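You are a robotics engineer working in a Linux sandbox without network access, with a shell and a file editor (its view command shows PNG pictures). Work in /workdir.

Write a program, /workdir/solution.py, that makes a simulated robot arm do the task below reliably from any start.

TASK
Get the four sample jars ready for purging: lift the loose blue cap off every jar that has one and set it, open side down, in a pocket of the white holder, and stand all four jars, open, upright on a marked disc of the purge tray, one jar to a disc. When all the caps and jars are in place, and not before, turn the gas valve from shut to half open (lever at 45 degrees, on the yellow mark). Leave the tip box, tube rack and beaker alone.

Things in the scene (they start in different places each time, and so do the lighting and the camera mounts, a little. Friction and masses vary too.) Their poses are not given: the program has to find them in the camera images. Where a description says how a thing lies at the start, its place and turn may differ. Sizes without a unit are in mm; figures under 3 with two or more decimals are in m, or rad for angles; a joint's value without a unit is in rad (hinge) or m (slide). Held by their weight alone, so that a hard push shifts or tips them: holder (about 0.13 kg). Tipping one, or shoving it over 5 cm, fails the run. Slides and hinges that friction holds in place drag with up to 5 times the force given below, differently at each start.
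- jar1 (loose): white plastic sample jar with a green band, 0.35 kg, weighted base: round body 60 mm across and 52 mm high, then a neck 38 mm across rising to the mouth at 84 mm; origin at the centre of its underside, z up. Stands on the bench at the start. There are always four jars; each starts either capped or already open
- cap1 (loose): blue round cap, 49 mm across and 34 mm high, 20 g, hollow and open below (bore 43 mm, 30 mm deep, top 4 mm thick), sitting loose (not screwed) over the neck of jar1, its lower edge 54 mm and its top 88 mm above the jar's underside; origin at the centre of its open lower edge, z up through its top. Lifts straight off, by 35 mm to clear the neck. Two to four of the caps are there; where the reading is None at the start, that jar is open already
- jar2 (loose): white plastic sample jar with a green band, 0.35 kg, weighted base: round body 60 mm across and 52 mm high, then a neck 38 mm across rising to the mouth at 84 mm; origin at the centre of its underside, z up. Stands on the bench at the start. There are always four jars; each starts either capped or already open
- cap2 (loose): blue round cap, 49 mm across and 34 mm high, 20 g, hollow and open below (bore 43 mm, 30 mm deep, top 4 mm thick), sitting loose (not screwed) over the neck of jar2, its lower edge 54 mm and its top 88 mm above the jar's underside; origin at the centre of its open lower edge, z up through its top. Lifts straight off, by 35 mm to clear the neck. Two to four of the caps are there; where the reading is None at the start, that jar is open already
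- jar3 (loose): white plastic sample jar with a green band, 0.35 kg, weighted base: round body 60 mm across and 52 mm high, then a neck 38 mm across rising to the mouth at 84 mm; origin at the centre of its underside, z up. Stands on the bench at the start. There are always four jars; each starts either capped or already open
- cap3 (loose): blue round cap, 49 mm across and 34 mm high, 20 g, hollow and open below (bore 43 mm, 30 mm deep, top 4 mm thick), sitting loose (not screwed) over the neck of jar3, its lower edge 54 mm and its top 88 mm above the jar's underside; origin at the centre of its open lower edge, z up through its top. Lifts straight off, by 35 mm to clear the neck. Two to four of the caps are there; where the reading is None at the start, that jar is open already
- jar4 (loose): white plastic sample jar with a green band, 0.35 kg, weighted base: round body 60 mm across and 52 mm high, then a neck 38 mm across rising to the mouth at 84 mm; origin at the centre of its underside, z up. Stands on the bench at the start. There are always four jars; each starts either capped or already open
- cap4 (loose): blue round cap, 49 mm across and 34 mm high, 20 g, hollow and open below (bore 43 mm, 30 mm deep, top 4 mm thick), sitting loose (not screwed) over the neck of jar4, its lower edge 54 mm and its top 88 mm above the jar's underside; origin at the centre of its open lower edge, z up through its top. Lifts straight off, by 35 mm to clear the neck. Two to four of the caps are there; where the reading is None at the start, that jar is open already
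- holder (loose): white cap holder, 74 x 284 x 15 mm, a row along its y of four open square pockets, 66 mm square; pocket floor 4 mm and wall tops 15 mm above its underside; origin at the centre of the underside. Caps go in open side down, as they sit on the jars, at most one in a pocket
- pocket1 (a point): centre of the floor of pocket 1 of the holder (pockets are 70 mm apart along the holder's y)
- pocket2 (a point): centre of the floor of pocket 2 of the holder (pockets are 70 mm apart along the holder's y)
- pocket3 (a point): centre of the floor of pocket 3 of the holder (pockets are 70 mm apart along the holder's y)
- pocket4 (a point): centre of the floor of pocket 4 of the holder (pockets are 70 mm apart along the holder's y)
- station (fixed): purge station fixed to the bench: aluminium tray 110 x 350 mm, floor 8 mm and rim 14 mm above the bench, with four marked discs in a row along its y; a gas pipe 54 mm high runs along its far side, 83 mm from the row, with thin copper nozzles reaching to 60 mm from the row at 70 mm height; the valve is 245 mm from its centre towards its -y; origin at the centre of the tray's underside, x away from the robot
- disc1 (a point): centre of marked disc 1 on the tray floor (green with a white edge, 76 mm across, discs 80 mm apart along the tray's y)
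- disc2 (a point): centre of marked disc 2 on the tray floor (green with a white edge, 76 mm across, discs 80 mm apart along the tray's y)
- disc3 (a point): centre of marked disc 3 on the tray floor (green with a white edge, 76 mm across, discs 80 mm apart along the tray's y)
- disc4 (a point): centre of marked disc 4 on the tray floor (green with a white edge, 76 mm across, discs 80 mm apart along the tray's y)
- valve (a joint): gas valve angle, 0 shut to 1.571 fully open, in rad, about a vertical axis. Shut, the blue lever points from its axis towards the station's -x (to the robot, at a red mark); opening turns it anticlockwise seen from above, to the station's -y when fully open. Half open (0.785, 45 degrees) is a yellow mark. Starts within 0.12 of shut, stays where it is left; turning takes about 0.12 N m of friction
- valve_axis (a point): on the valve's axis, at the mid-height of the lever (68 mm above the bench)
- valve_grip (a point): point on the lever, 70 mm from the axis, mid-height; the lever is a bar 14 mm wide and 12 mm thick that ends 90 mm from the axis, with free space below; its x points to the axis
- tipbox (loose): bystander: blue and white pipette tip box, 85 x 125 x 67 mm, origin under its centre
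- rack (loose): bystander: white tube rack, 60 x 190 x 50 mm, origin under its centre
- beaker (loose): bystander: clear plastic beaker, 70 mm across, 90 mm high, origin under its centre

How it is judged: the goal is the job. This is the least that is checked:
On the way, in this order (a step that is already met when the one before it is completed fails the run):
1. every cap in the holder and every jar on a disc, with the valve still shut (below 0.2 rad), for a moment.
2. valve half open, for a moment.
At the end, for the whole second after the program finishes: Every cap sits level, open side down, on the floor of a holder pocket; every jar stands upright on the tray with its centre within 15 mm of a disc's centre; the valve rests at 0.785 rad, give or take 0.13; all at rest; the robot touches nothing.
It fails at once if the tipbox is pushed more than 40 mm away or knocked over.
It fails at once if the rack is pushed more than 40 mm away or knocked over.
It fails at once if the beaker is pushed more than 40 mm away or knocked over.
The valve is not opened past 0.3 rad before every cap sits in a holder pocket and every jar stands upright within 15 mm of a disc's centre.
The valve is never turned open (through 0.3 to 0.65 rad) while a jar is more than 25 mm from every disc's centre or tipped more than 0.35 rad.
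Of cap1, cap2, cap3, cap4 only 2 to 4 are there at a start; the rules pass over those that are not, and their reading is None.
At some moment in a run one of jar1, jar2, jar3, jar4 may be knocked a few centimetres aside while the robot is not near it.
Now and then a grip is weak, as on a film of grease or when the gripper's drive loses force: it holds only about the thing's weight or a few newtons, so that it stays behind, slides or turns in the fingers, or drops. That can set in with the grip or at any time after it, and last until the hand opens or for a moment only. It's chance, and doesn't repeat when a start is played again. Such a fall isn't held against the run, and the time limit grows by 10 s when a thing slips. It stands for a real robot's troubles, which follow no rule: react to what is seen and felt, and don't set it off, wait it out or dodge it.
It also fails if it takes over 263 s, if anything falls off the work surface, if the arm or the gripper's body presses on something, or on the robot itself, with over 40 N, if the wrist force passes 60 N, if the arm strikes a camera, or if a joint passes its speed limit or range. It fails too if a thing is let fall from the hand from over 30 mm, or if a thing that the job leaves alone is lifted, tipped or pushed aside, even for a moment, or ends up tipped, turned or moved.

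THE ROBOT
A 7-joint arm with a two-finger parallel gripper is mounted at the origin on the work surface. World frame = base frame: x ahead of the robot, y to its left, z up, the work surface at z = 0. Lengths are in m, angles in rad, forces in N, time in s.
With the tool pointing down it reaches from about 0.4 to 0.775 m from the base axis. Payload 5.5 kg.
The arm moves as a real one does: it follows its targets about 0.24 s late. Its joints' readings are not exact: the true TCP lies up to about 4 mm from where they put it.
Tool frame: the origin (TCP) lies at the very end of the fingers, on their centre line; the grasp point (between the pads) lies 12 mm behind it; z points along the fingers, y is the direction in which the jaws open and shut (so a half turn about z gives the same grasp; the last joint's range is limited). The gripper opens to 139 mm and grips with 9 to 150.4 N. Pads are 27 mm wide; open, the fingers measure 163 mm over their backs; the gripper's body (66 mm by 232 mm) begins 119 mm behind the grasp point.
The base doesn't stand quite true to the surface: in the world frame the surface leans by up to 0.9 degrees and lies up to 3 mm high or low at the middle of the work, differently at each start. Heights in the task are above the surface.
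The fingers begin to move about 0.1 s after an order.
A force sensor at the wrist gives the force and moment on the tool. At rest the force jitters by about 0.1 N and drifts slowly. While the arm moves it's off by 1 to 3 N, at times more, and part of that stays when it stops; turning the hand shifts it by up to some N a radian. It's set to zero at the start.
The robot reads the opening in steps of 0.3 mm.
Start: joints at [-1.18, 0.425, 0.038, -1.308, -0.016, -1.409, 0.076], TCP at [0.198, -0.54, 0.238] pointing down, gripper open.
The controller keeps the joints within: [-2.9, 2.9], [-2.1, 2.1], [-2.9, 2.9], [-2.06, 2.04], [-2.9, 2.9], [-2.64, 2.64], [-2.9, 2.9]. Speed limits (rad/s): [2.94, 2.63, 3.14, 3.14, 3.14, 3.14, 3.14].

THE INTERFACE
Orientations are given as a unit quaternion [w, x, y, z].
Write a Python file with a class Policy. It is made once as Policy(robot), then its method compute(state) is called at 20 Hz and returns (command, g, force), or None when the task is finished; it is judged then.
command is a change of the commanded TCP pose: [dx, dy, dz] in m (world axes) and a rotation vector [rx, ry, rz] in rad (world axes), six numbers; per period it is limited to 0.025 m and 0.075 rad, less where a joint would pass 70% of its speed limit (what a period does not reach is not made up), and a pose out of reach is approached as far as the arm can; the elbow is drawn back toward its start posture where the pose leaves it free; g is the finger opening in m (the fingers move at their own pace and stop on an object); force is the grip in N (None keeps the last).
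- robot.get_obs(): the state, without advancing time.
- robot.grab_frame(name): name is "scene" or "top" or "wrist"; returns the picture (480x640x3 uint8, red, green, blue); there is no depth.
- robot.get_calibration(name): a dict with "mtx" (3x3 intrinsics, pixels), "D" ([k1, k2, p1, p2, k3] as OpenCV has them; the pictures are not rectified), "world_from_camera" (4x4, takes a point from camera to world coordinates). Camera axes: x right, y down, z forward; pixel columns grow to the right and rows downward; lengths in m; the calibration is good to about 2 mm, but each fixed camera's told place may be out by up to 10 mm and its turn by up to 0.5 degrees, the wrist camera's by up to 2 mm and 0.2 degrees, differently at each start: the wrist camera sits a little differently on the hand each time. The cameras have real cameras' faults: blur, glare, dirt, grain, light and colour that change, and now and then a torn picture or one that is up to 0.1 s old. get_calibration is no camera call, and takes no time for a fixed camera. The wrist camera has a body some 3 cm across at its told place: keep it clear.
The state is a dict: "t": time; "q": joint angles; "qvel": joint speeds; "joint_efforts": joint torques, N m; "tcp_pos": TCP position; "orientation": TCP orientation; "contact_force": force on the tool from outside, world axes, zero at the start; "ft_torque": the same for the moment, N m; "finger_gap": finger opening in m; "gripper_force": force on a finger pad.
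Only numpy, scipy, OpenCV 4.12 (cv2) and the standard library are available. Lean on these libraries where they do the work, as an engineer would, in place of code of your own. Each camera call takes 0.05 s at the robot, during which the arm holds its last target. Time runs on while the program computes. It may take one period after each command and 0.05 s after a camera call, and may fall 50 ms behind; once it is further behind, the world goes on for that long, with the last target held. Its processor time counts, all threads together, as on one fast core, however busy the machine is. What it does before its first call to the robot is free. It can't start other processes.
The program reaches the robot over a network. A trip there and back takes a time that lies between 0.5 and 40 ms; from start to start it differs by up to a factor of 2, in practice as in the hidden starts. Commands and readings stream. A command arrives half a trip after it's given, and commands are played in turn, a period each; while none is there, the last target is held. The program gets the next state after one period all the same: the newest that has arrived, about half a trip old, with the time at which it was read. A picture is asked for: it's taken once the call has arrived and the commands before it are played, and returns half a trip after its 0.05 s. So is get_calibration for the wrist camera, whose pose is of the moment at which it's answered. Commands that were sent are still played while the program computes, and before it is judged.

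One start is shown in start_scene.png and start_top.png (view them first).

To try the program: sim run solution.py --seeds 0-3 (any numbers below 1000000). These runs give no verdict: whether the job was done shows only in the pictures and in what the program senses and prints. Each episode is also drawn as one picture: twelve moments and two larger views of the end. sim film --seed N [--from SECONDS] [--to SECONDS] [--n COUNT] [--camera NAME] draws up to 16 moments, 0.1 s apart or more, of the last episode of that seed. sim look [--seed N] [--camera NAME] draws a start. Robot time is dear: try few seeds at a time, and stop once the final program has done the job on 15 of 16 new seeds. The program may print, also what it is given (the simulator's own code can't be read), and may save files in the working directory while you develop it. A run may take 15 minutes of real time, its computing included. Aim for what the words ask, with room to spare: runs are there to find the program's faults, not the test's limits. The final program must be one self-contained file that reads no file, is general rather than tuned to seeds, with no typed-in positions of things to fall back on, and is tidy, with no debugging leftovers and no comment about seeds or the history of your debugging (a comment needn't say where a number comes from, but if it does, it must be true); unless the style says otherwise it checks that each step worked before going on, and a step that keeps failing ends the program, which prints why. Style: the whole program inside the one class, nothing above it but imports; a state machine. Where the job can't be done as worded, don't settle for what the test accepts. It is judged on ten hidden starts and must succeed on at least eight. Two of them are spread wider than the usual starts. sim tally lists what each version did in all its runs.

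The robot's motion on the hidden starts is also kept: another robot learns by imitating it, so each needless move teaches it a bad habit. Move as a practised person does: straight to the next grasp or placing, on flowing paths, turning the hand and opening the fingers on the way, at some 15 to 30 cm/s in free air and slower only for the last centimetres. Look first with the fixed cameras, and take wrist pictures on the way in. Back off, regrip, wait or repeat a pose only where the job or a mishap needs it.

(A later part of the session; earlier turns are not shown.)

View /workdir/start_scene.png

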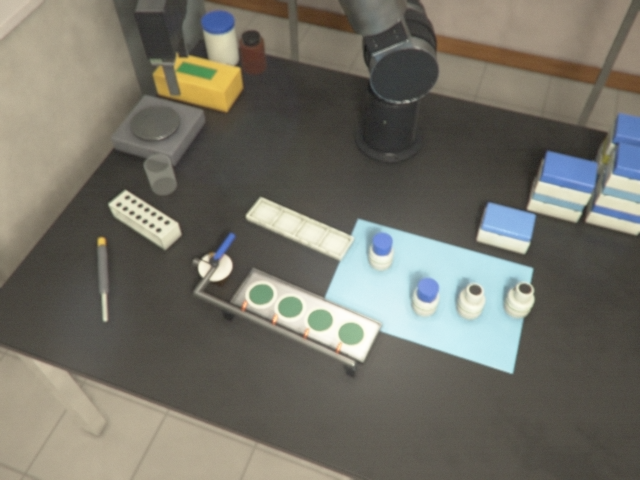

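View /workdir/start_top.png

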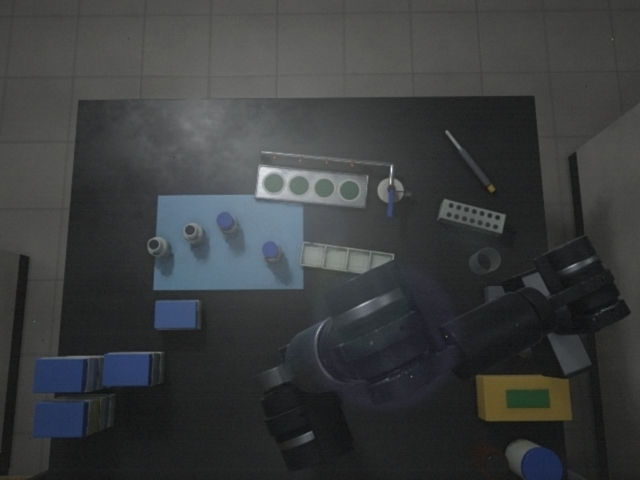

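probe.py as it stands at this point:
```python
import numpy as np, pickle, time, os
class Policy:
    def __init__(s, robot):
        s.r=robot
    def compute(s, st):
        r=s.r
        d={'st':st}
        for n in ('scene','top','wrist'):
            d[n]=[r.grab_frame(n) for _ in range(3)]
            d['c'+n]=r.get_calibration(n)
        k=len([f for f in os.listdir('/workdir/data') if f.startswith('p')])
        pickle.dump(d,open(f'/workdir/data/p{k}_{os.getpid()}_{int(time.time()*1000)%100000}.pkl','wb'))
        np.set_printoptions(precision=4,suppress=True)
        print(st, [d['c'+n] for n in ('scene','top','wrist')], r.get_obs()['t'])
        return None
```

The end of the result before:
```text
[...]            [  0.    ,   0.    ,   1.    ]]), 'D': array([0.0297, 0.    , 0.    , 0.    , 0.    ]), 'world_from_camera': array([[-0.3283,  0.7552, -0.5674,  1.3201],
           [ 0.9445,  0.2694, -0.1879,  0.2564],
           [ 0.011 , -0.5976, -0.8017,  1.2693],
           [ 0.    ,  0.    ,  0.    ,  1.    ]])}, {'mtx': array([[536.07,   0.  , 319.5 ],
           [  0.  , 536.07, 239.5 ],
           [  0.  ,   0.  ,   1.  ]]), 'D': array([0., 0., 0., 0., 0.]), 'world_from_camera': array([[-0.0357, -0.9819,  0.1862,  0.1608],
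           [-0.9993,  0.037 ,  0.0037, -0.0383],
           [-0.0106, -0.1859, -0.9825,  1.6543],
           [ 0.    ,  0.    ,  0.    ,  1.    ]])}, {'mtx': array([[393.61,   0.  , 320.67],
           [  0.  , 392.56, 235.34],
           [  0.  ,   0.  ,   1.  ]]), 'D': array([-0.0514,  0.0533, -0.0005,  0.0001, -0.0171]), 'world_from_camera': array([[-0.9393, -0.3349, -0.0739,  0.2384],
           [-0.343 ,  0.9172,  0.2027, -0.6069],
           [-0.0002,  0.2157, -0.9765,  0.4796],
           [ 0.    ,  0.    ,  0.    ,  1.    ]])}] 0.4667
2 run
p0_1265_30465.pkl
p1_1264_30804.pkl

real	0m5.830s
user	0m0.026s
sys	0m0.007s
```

```bash
cd /workdir; sed -i '/np.set_printoptions/d; s/print(st.*/pass/' probe.py; sim run probe.py --seeds 2-23 | tail -3; cat > ld.py <<'E'
import pickle,glob,os,numpy as np,cv2
def load():
    return [pickle.load(open(f,'rb')) for f in sorted(glob.glob('/workdir/data/p*.pkl'),key=os.path.getmtime)]
E
python3 -c "
from ld import *
D=load();print(len(D))
for n in ('top','scene'):
  for k in range(2):
    I=[d[n][0][:,:,::-1] for d in D[12*k:12*k+12]]
    cv2.imwrite(f'm_{n}{k}.png',np.vstack([np.hstack(I[i:i+3]) for i in range(0,12,3)]))
"
```

View /workdir/m_top0.png

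View /workdir/m_scene1.png

```text
seed 23: ran (1.76 s)
  peaks (forces smoothed over 0.04 s; joint_speed as a share of its limit): {'wrist_N': 0.07, 'joint_speed': 0.0}
22 run
24
```

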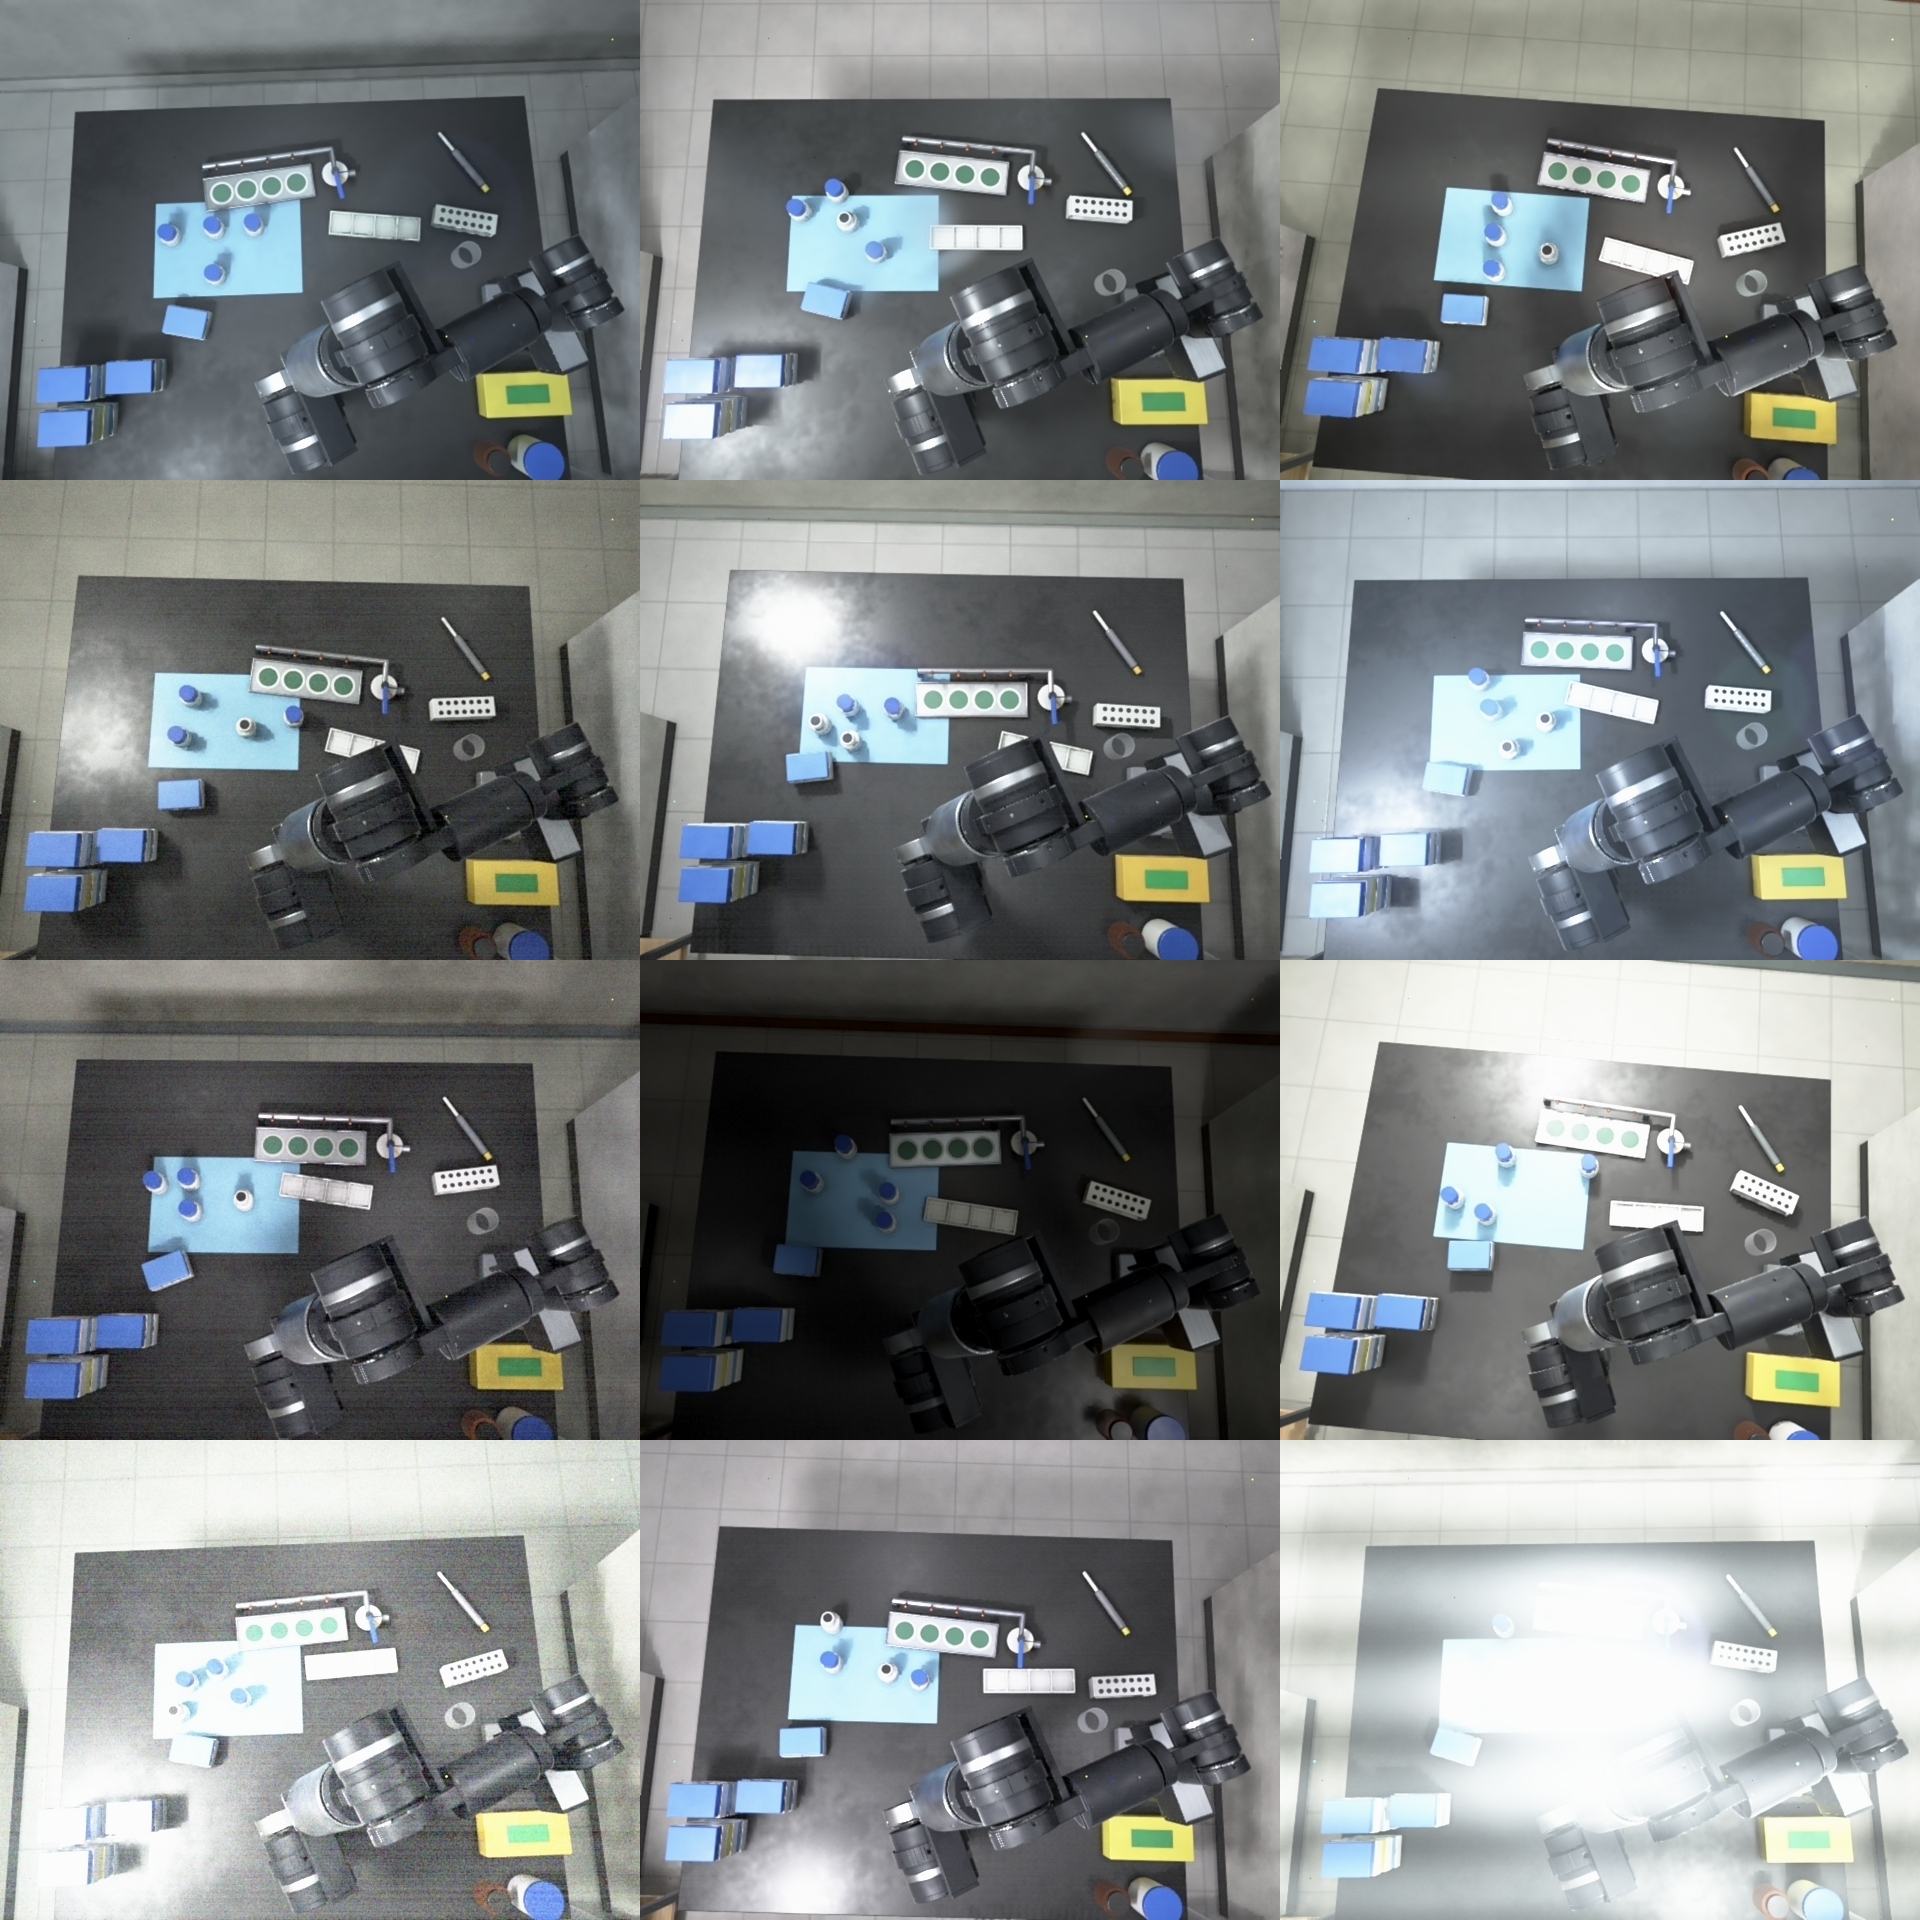

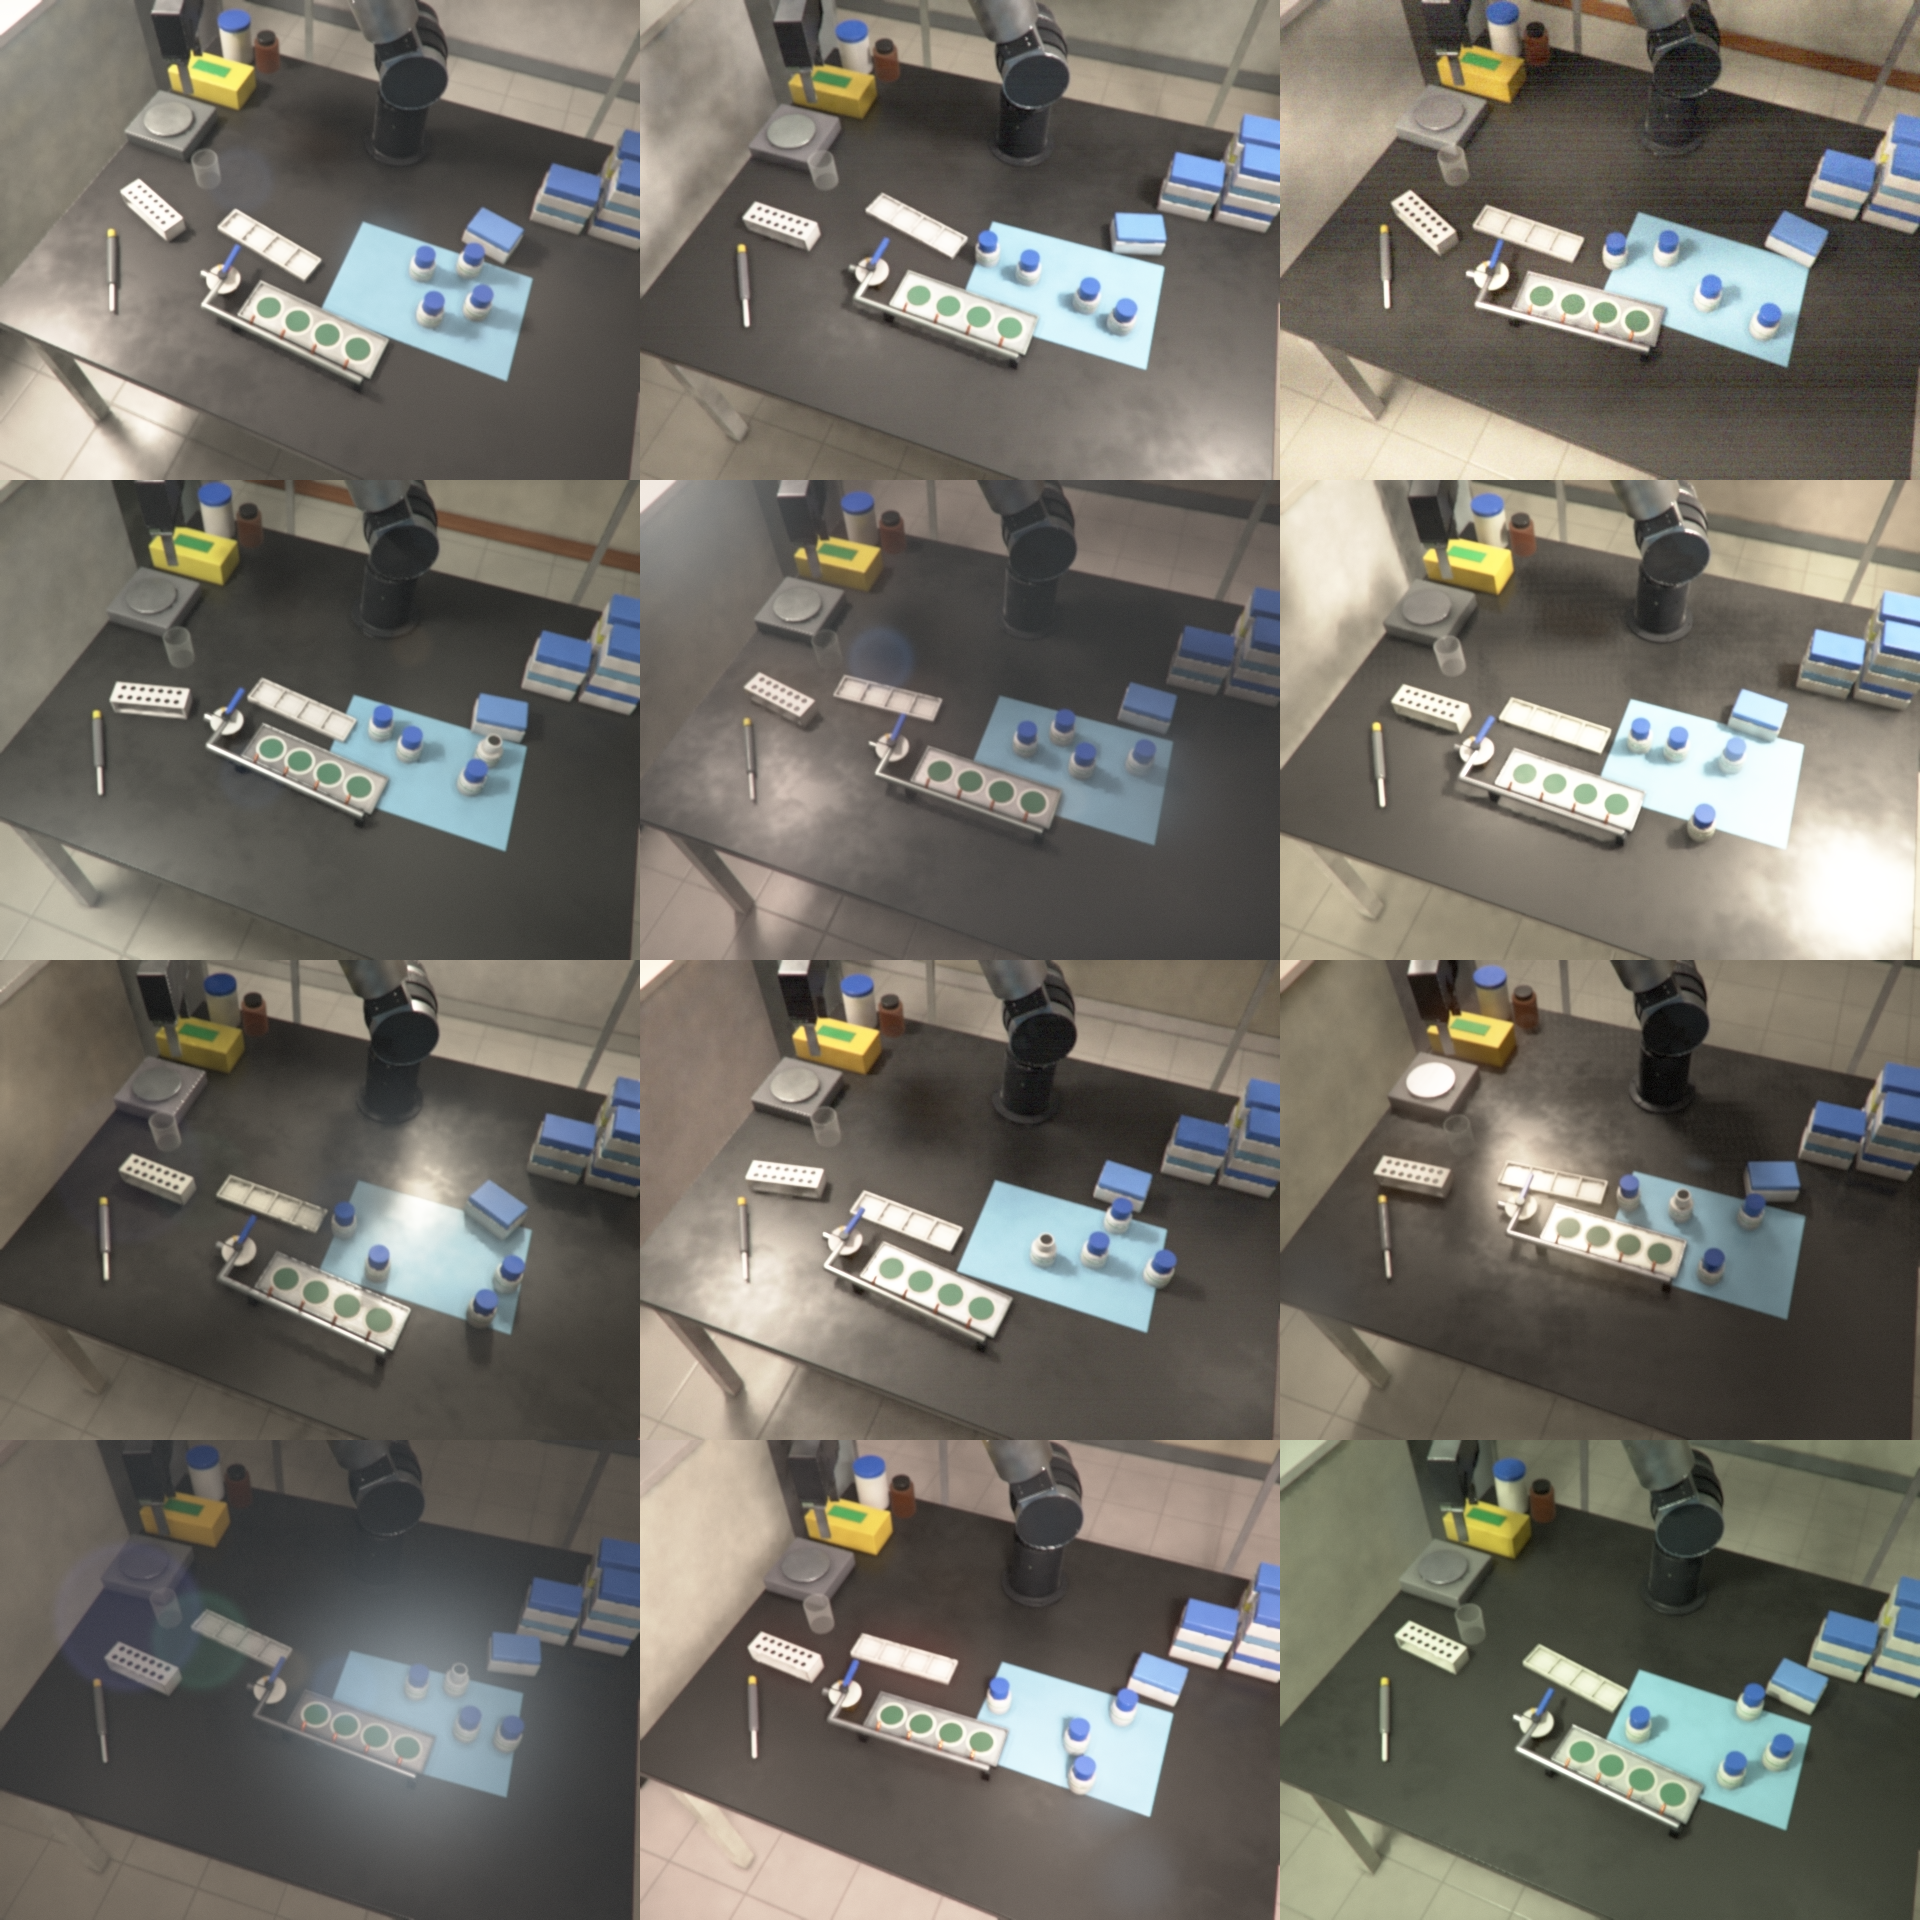

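View /workdir/m_scene0.png

```bash
cd /workdir; python3 -c "
from ld import *
from scipy.spatial.transform import Rotation as R
np.set_printoptions(precision=4,suppress=True)
D=load()
I=[cv2.resize(d['wrist'][0][:340,:,::-1],None,fx=.6,fy=.6,interpolation=cv2.INTER_AREA) for d in D]
cv2.imwrite('m.png',np.vstack([np.hstack(I[i:i+4]) for i in range(0,24,4)]))
for d in D[:4]:
  T=np.eye(4);T[:3,:3]=R.from_quat(d['st']['orientation'],scalar_first=True).as_matrix();T[:3,3]=d['st']['tcp_pos']
  print(T,np.linalg.inv(T)@d['cwrist']['world_from_camera'])
I=[cv2.resize(d['scene'][0][160:400,180:560,::-1],None,fx=2.5,fy=2.5,interpolation=cv2.INTER_CUBIC) for d in D[1:5]]
cv2.imwrite('m2.png',np.vstack([np.hstack(I[i:i+2]) for i in range(0,4,2)]))
"
```

View /workdir/m.png

View /workdir/m2.png

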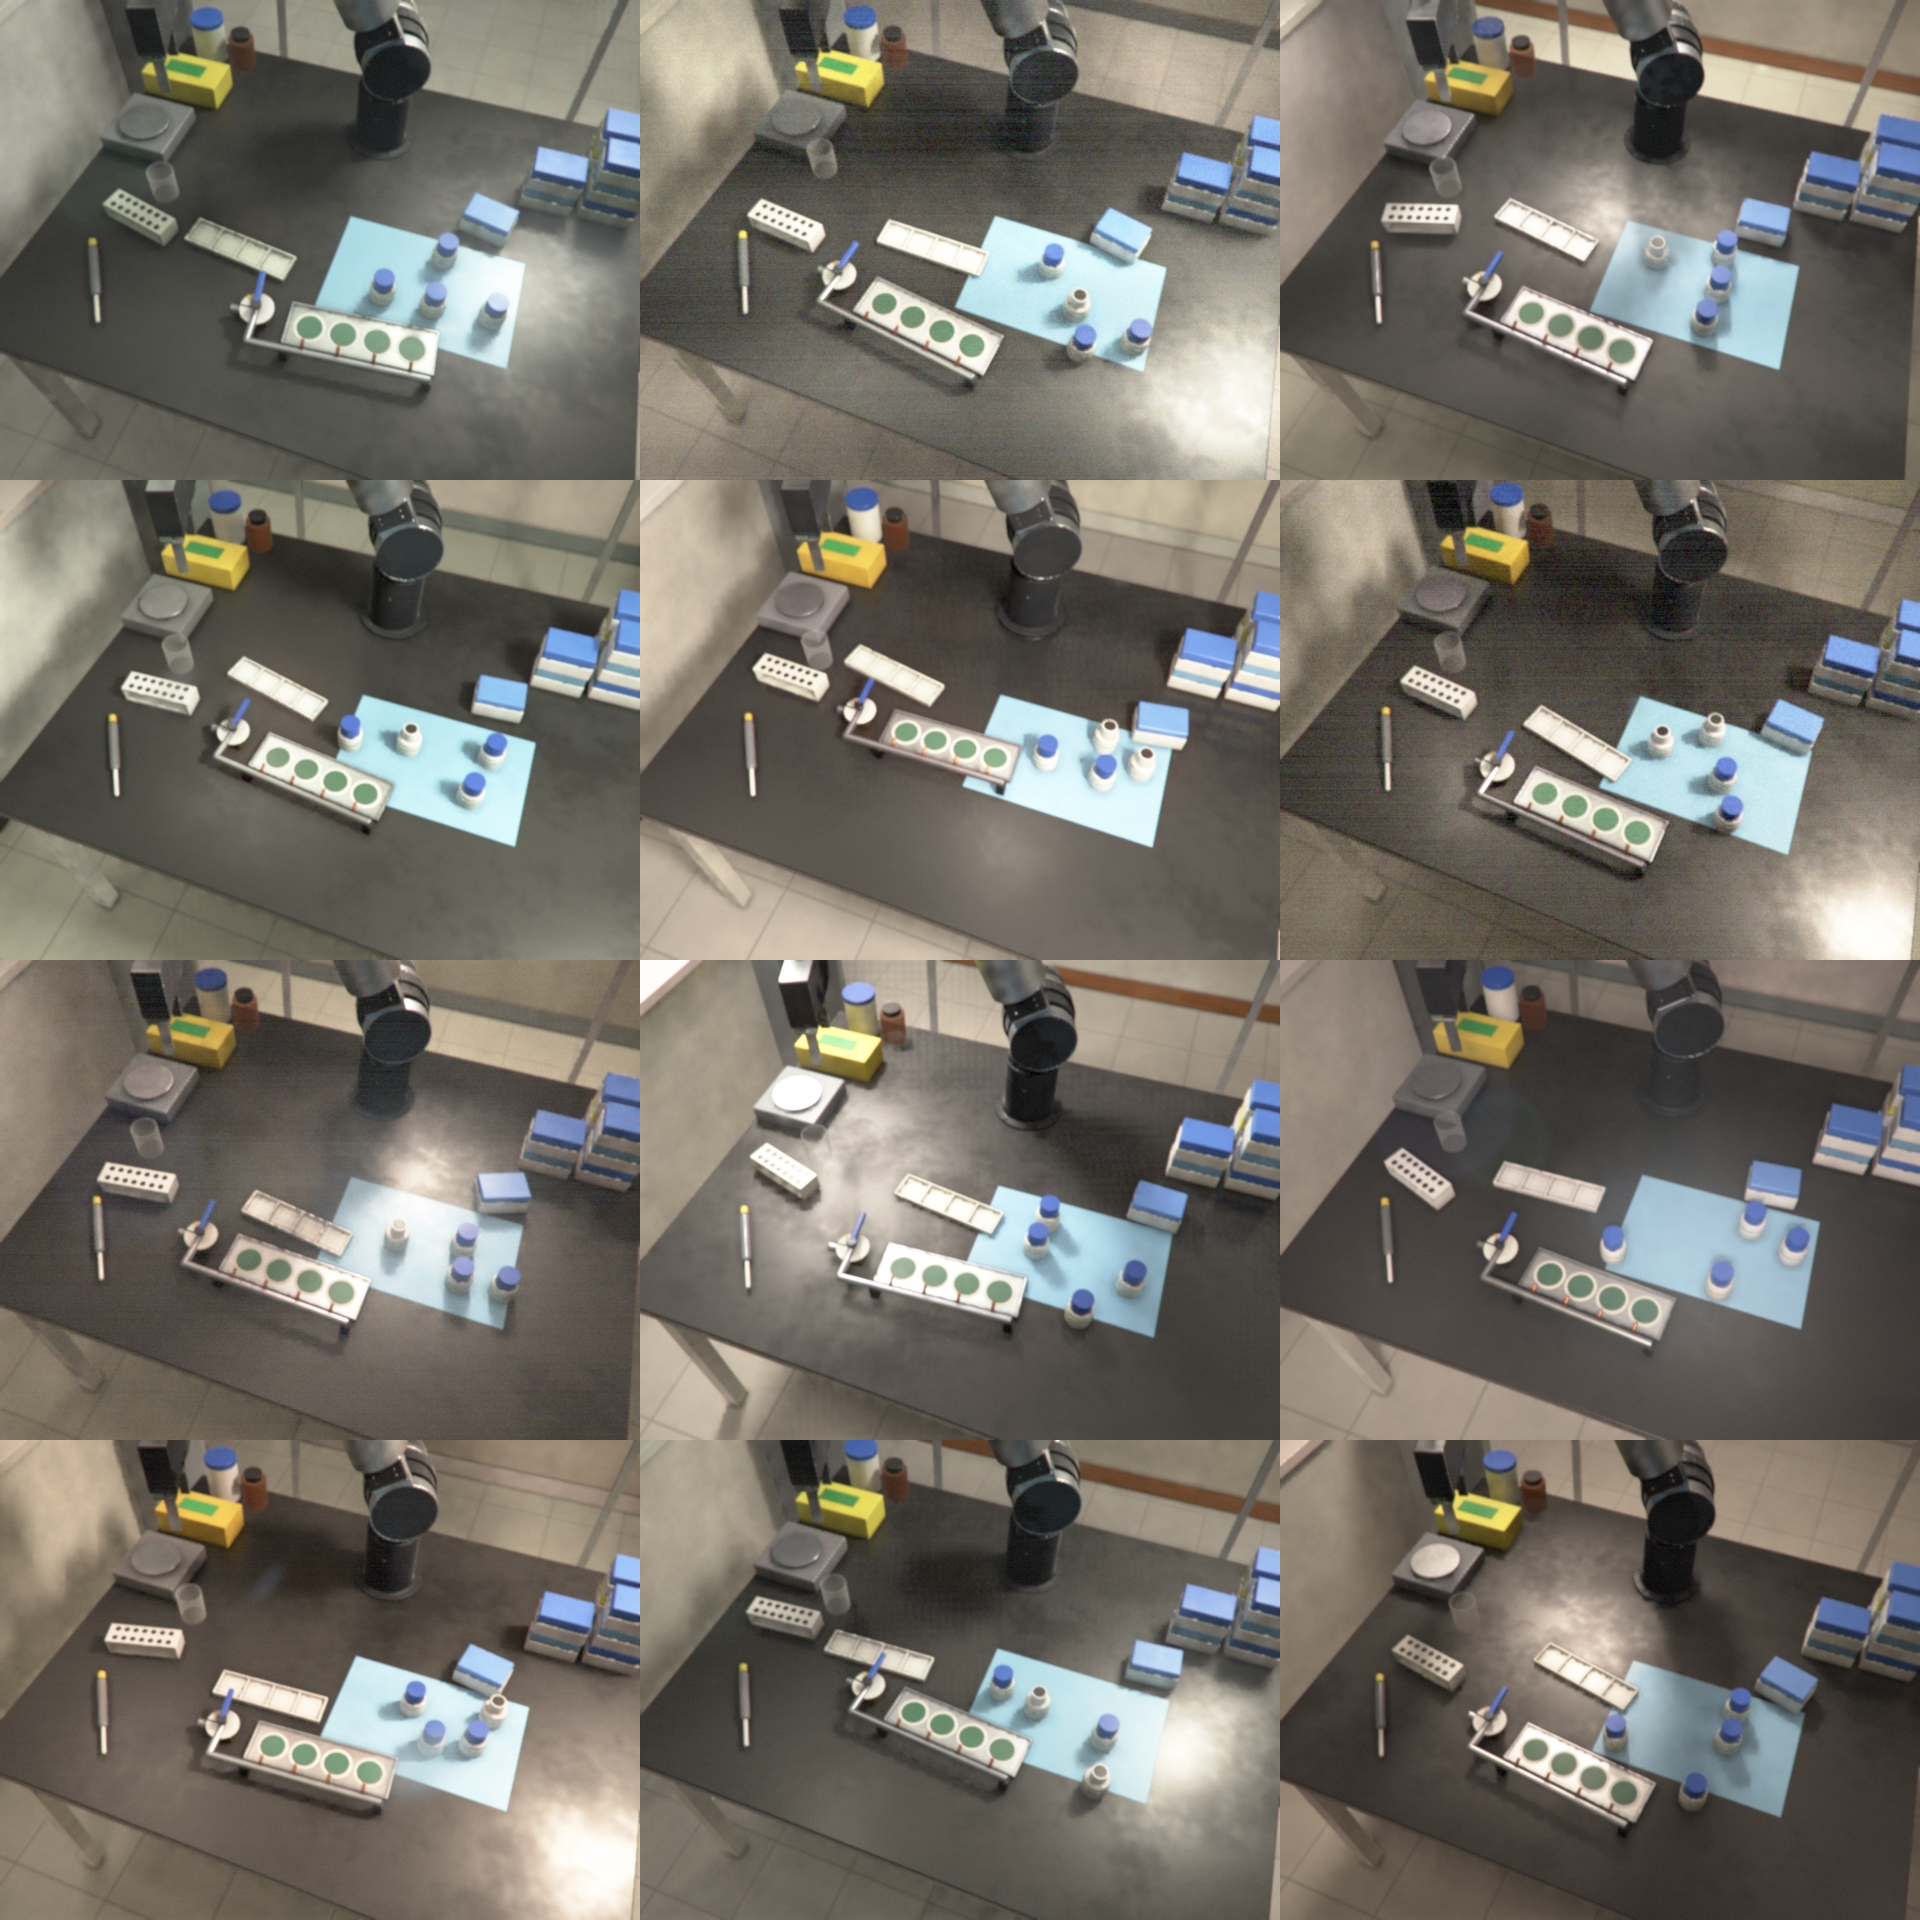

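```text
[[ 0.3437 -0.9391 -0.0001  0.1976]
 [-0.9391 -0.3437  0.0007 -0.5396]
 [-0.0007 -0.0001 -1.      0.2382]
 [ 0.      0.      0.      1.    ]] [[-0.0007 -0.9766 -0.215   0.077 ]
 [ 1.     -0.0007 -0.0002 -0.0153]
 [ 0.     -0.215   0.9766 -0.2415]
 [ 0.      0.      0.      1.    ]]
[[ 0.3437 -0.9391 -0.0003  0.1976]
 [-0.9391 -0.3437  0.0013 -0.5396]
 [-0.0013 -0.0001 -1.      0.2379]
 [ 0.      0.      0.      1.    ]] [[-0.0007 -0.9766 -0.215   0.077 ]
 [ 1.     -0.0007 -0.0002 -0.0153]
 [ 0.     -0.215   0.9766 -0.2415]
 [ 0.      0.      0.      1.    ]]
[[ 0.3437 -0.9391  0.0002  0.1977]
 [-0.9391 -0.3437  0.0001 -0.5399]
 [-0.     -0.0002 -1.      0.2385]
 [ 0.      0.      0.      1.    ]] [[-0.0007 -0.9766 -0.215   0.077 ]
 [ 1.     -0.0007 -0.0002 -0.0153]
 [ 0.     -0.215   0.9766 -0.2415]
 [ 0.      0.      0.      1.    ]]
[[ 0.3437 -0.9391  0.0002  0.1977]
 [-0.9391 -0.3437  0.0001 -0.5399]
 [-0.0001 -0.0002 -1.      0.2385]
 [ 0.      0.      0.      1.    ]] [[-0.0007 -0.9766 -0.215   0.077 ]
 [ 1.     -0.0007 -0.0002 -0.0153]
 [ 0.     -0.215   0.9766 -0.2415]
 [ 0.      0.      0.      1.    ]]
```

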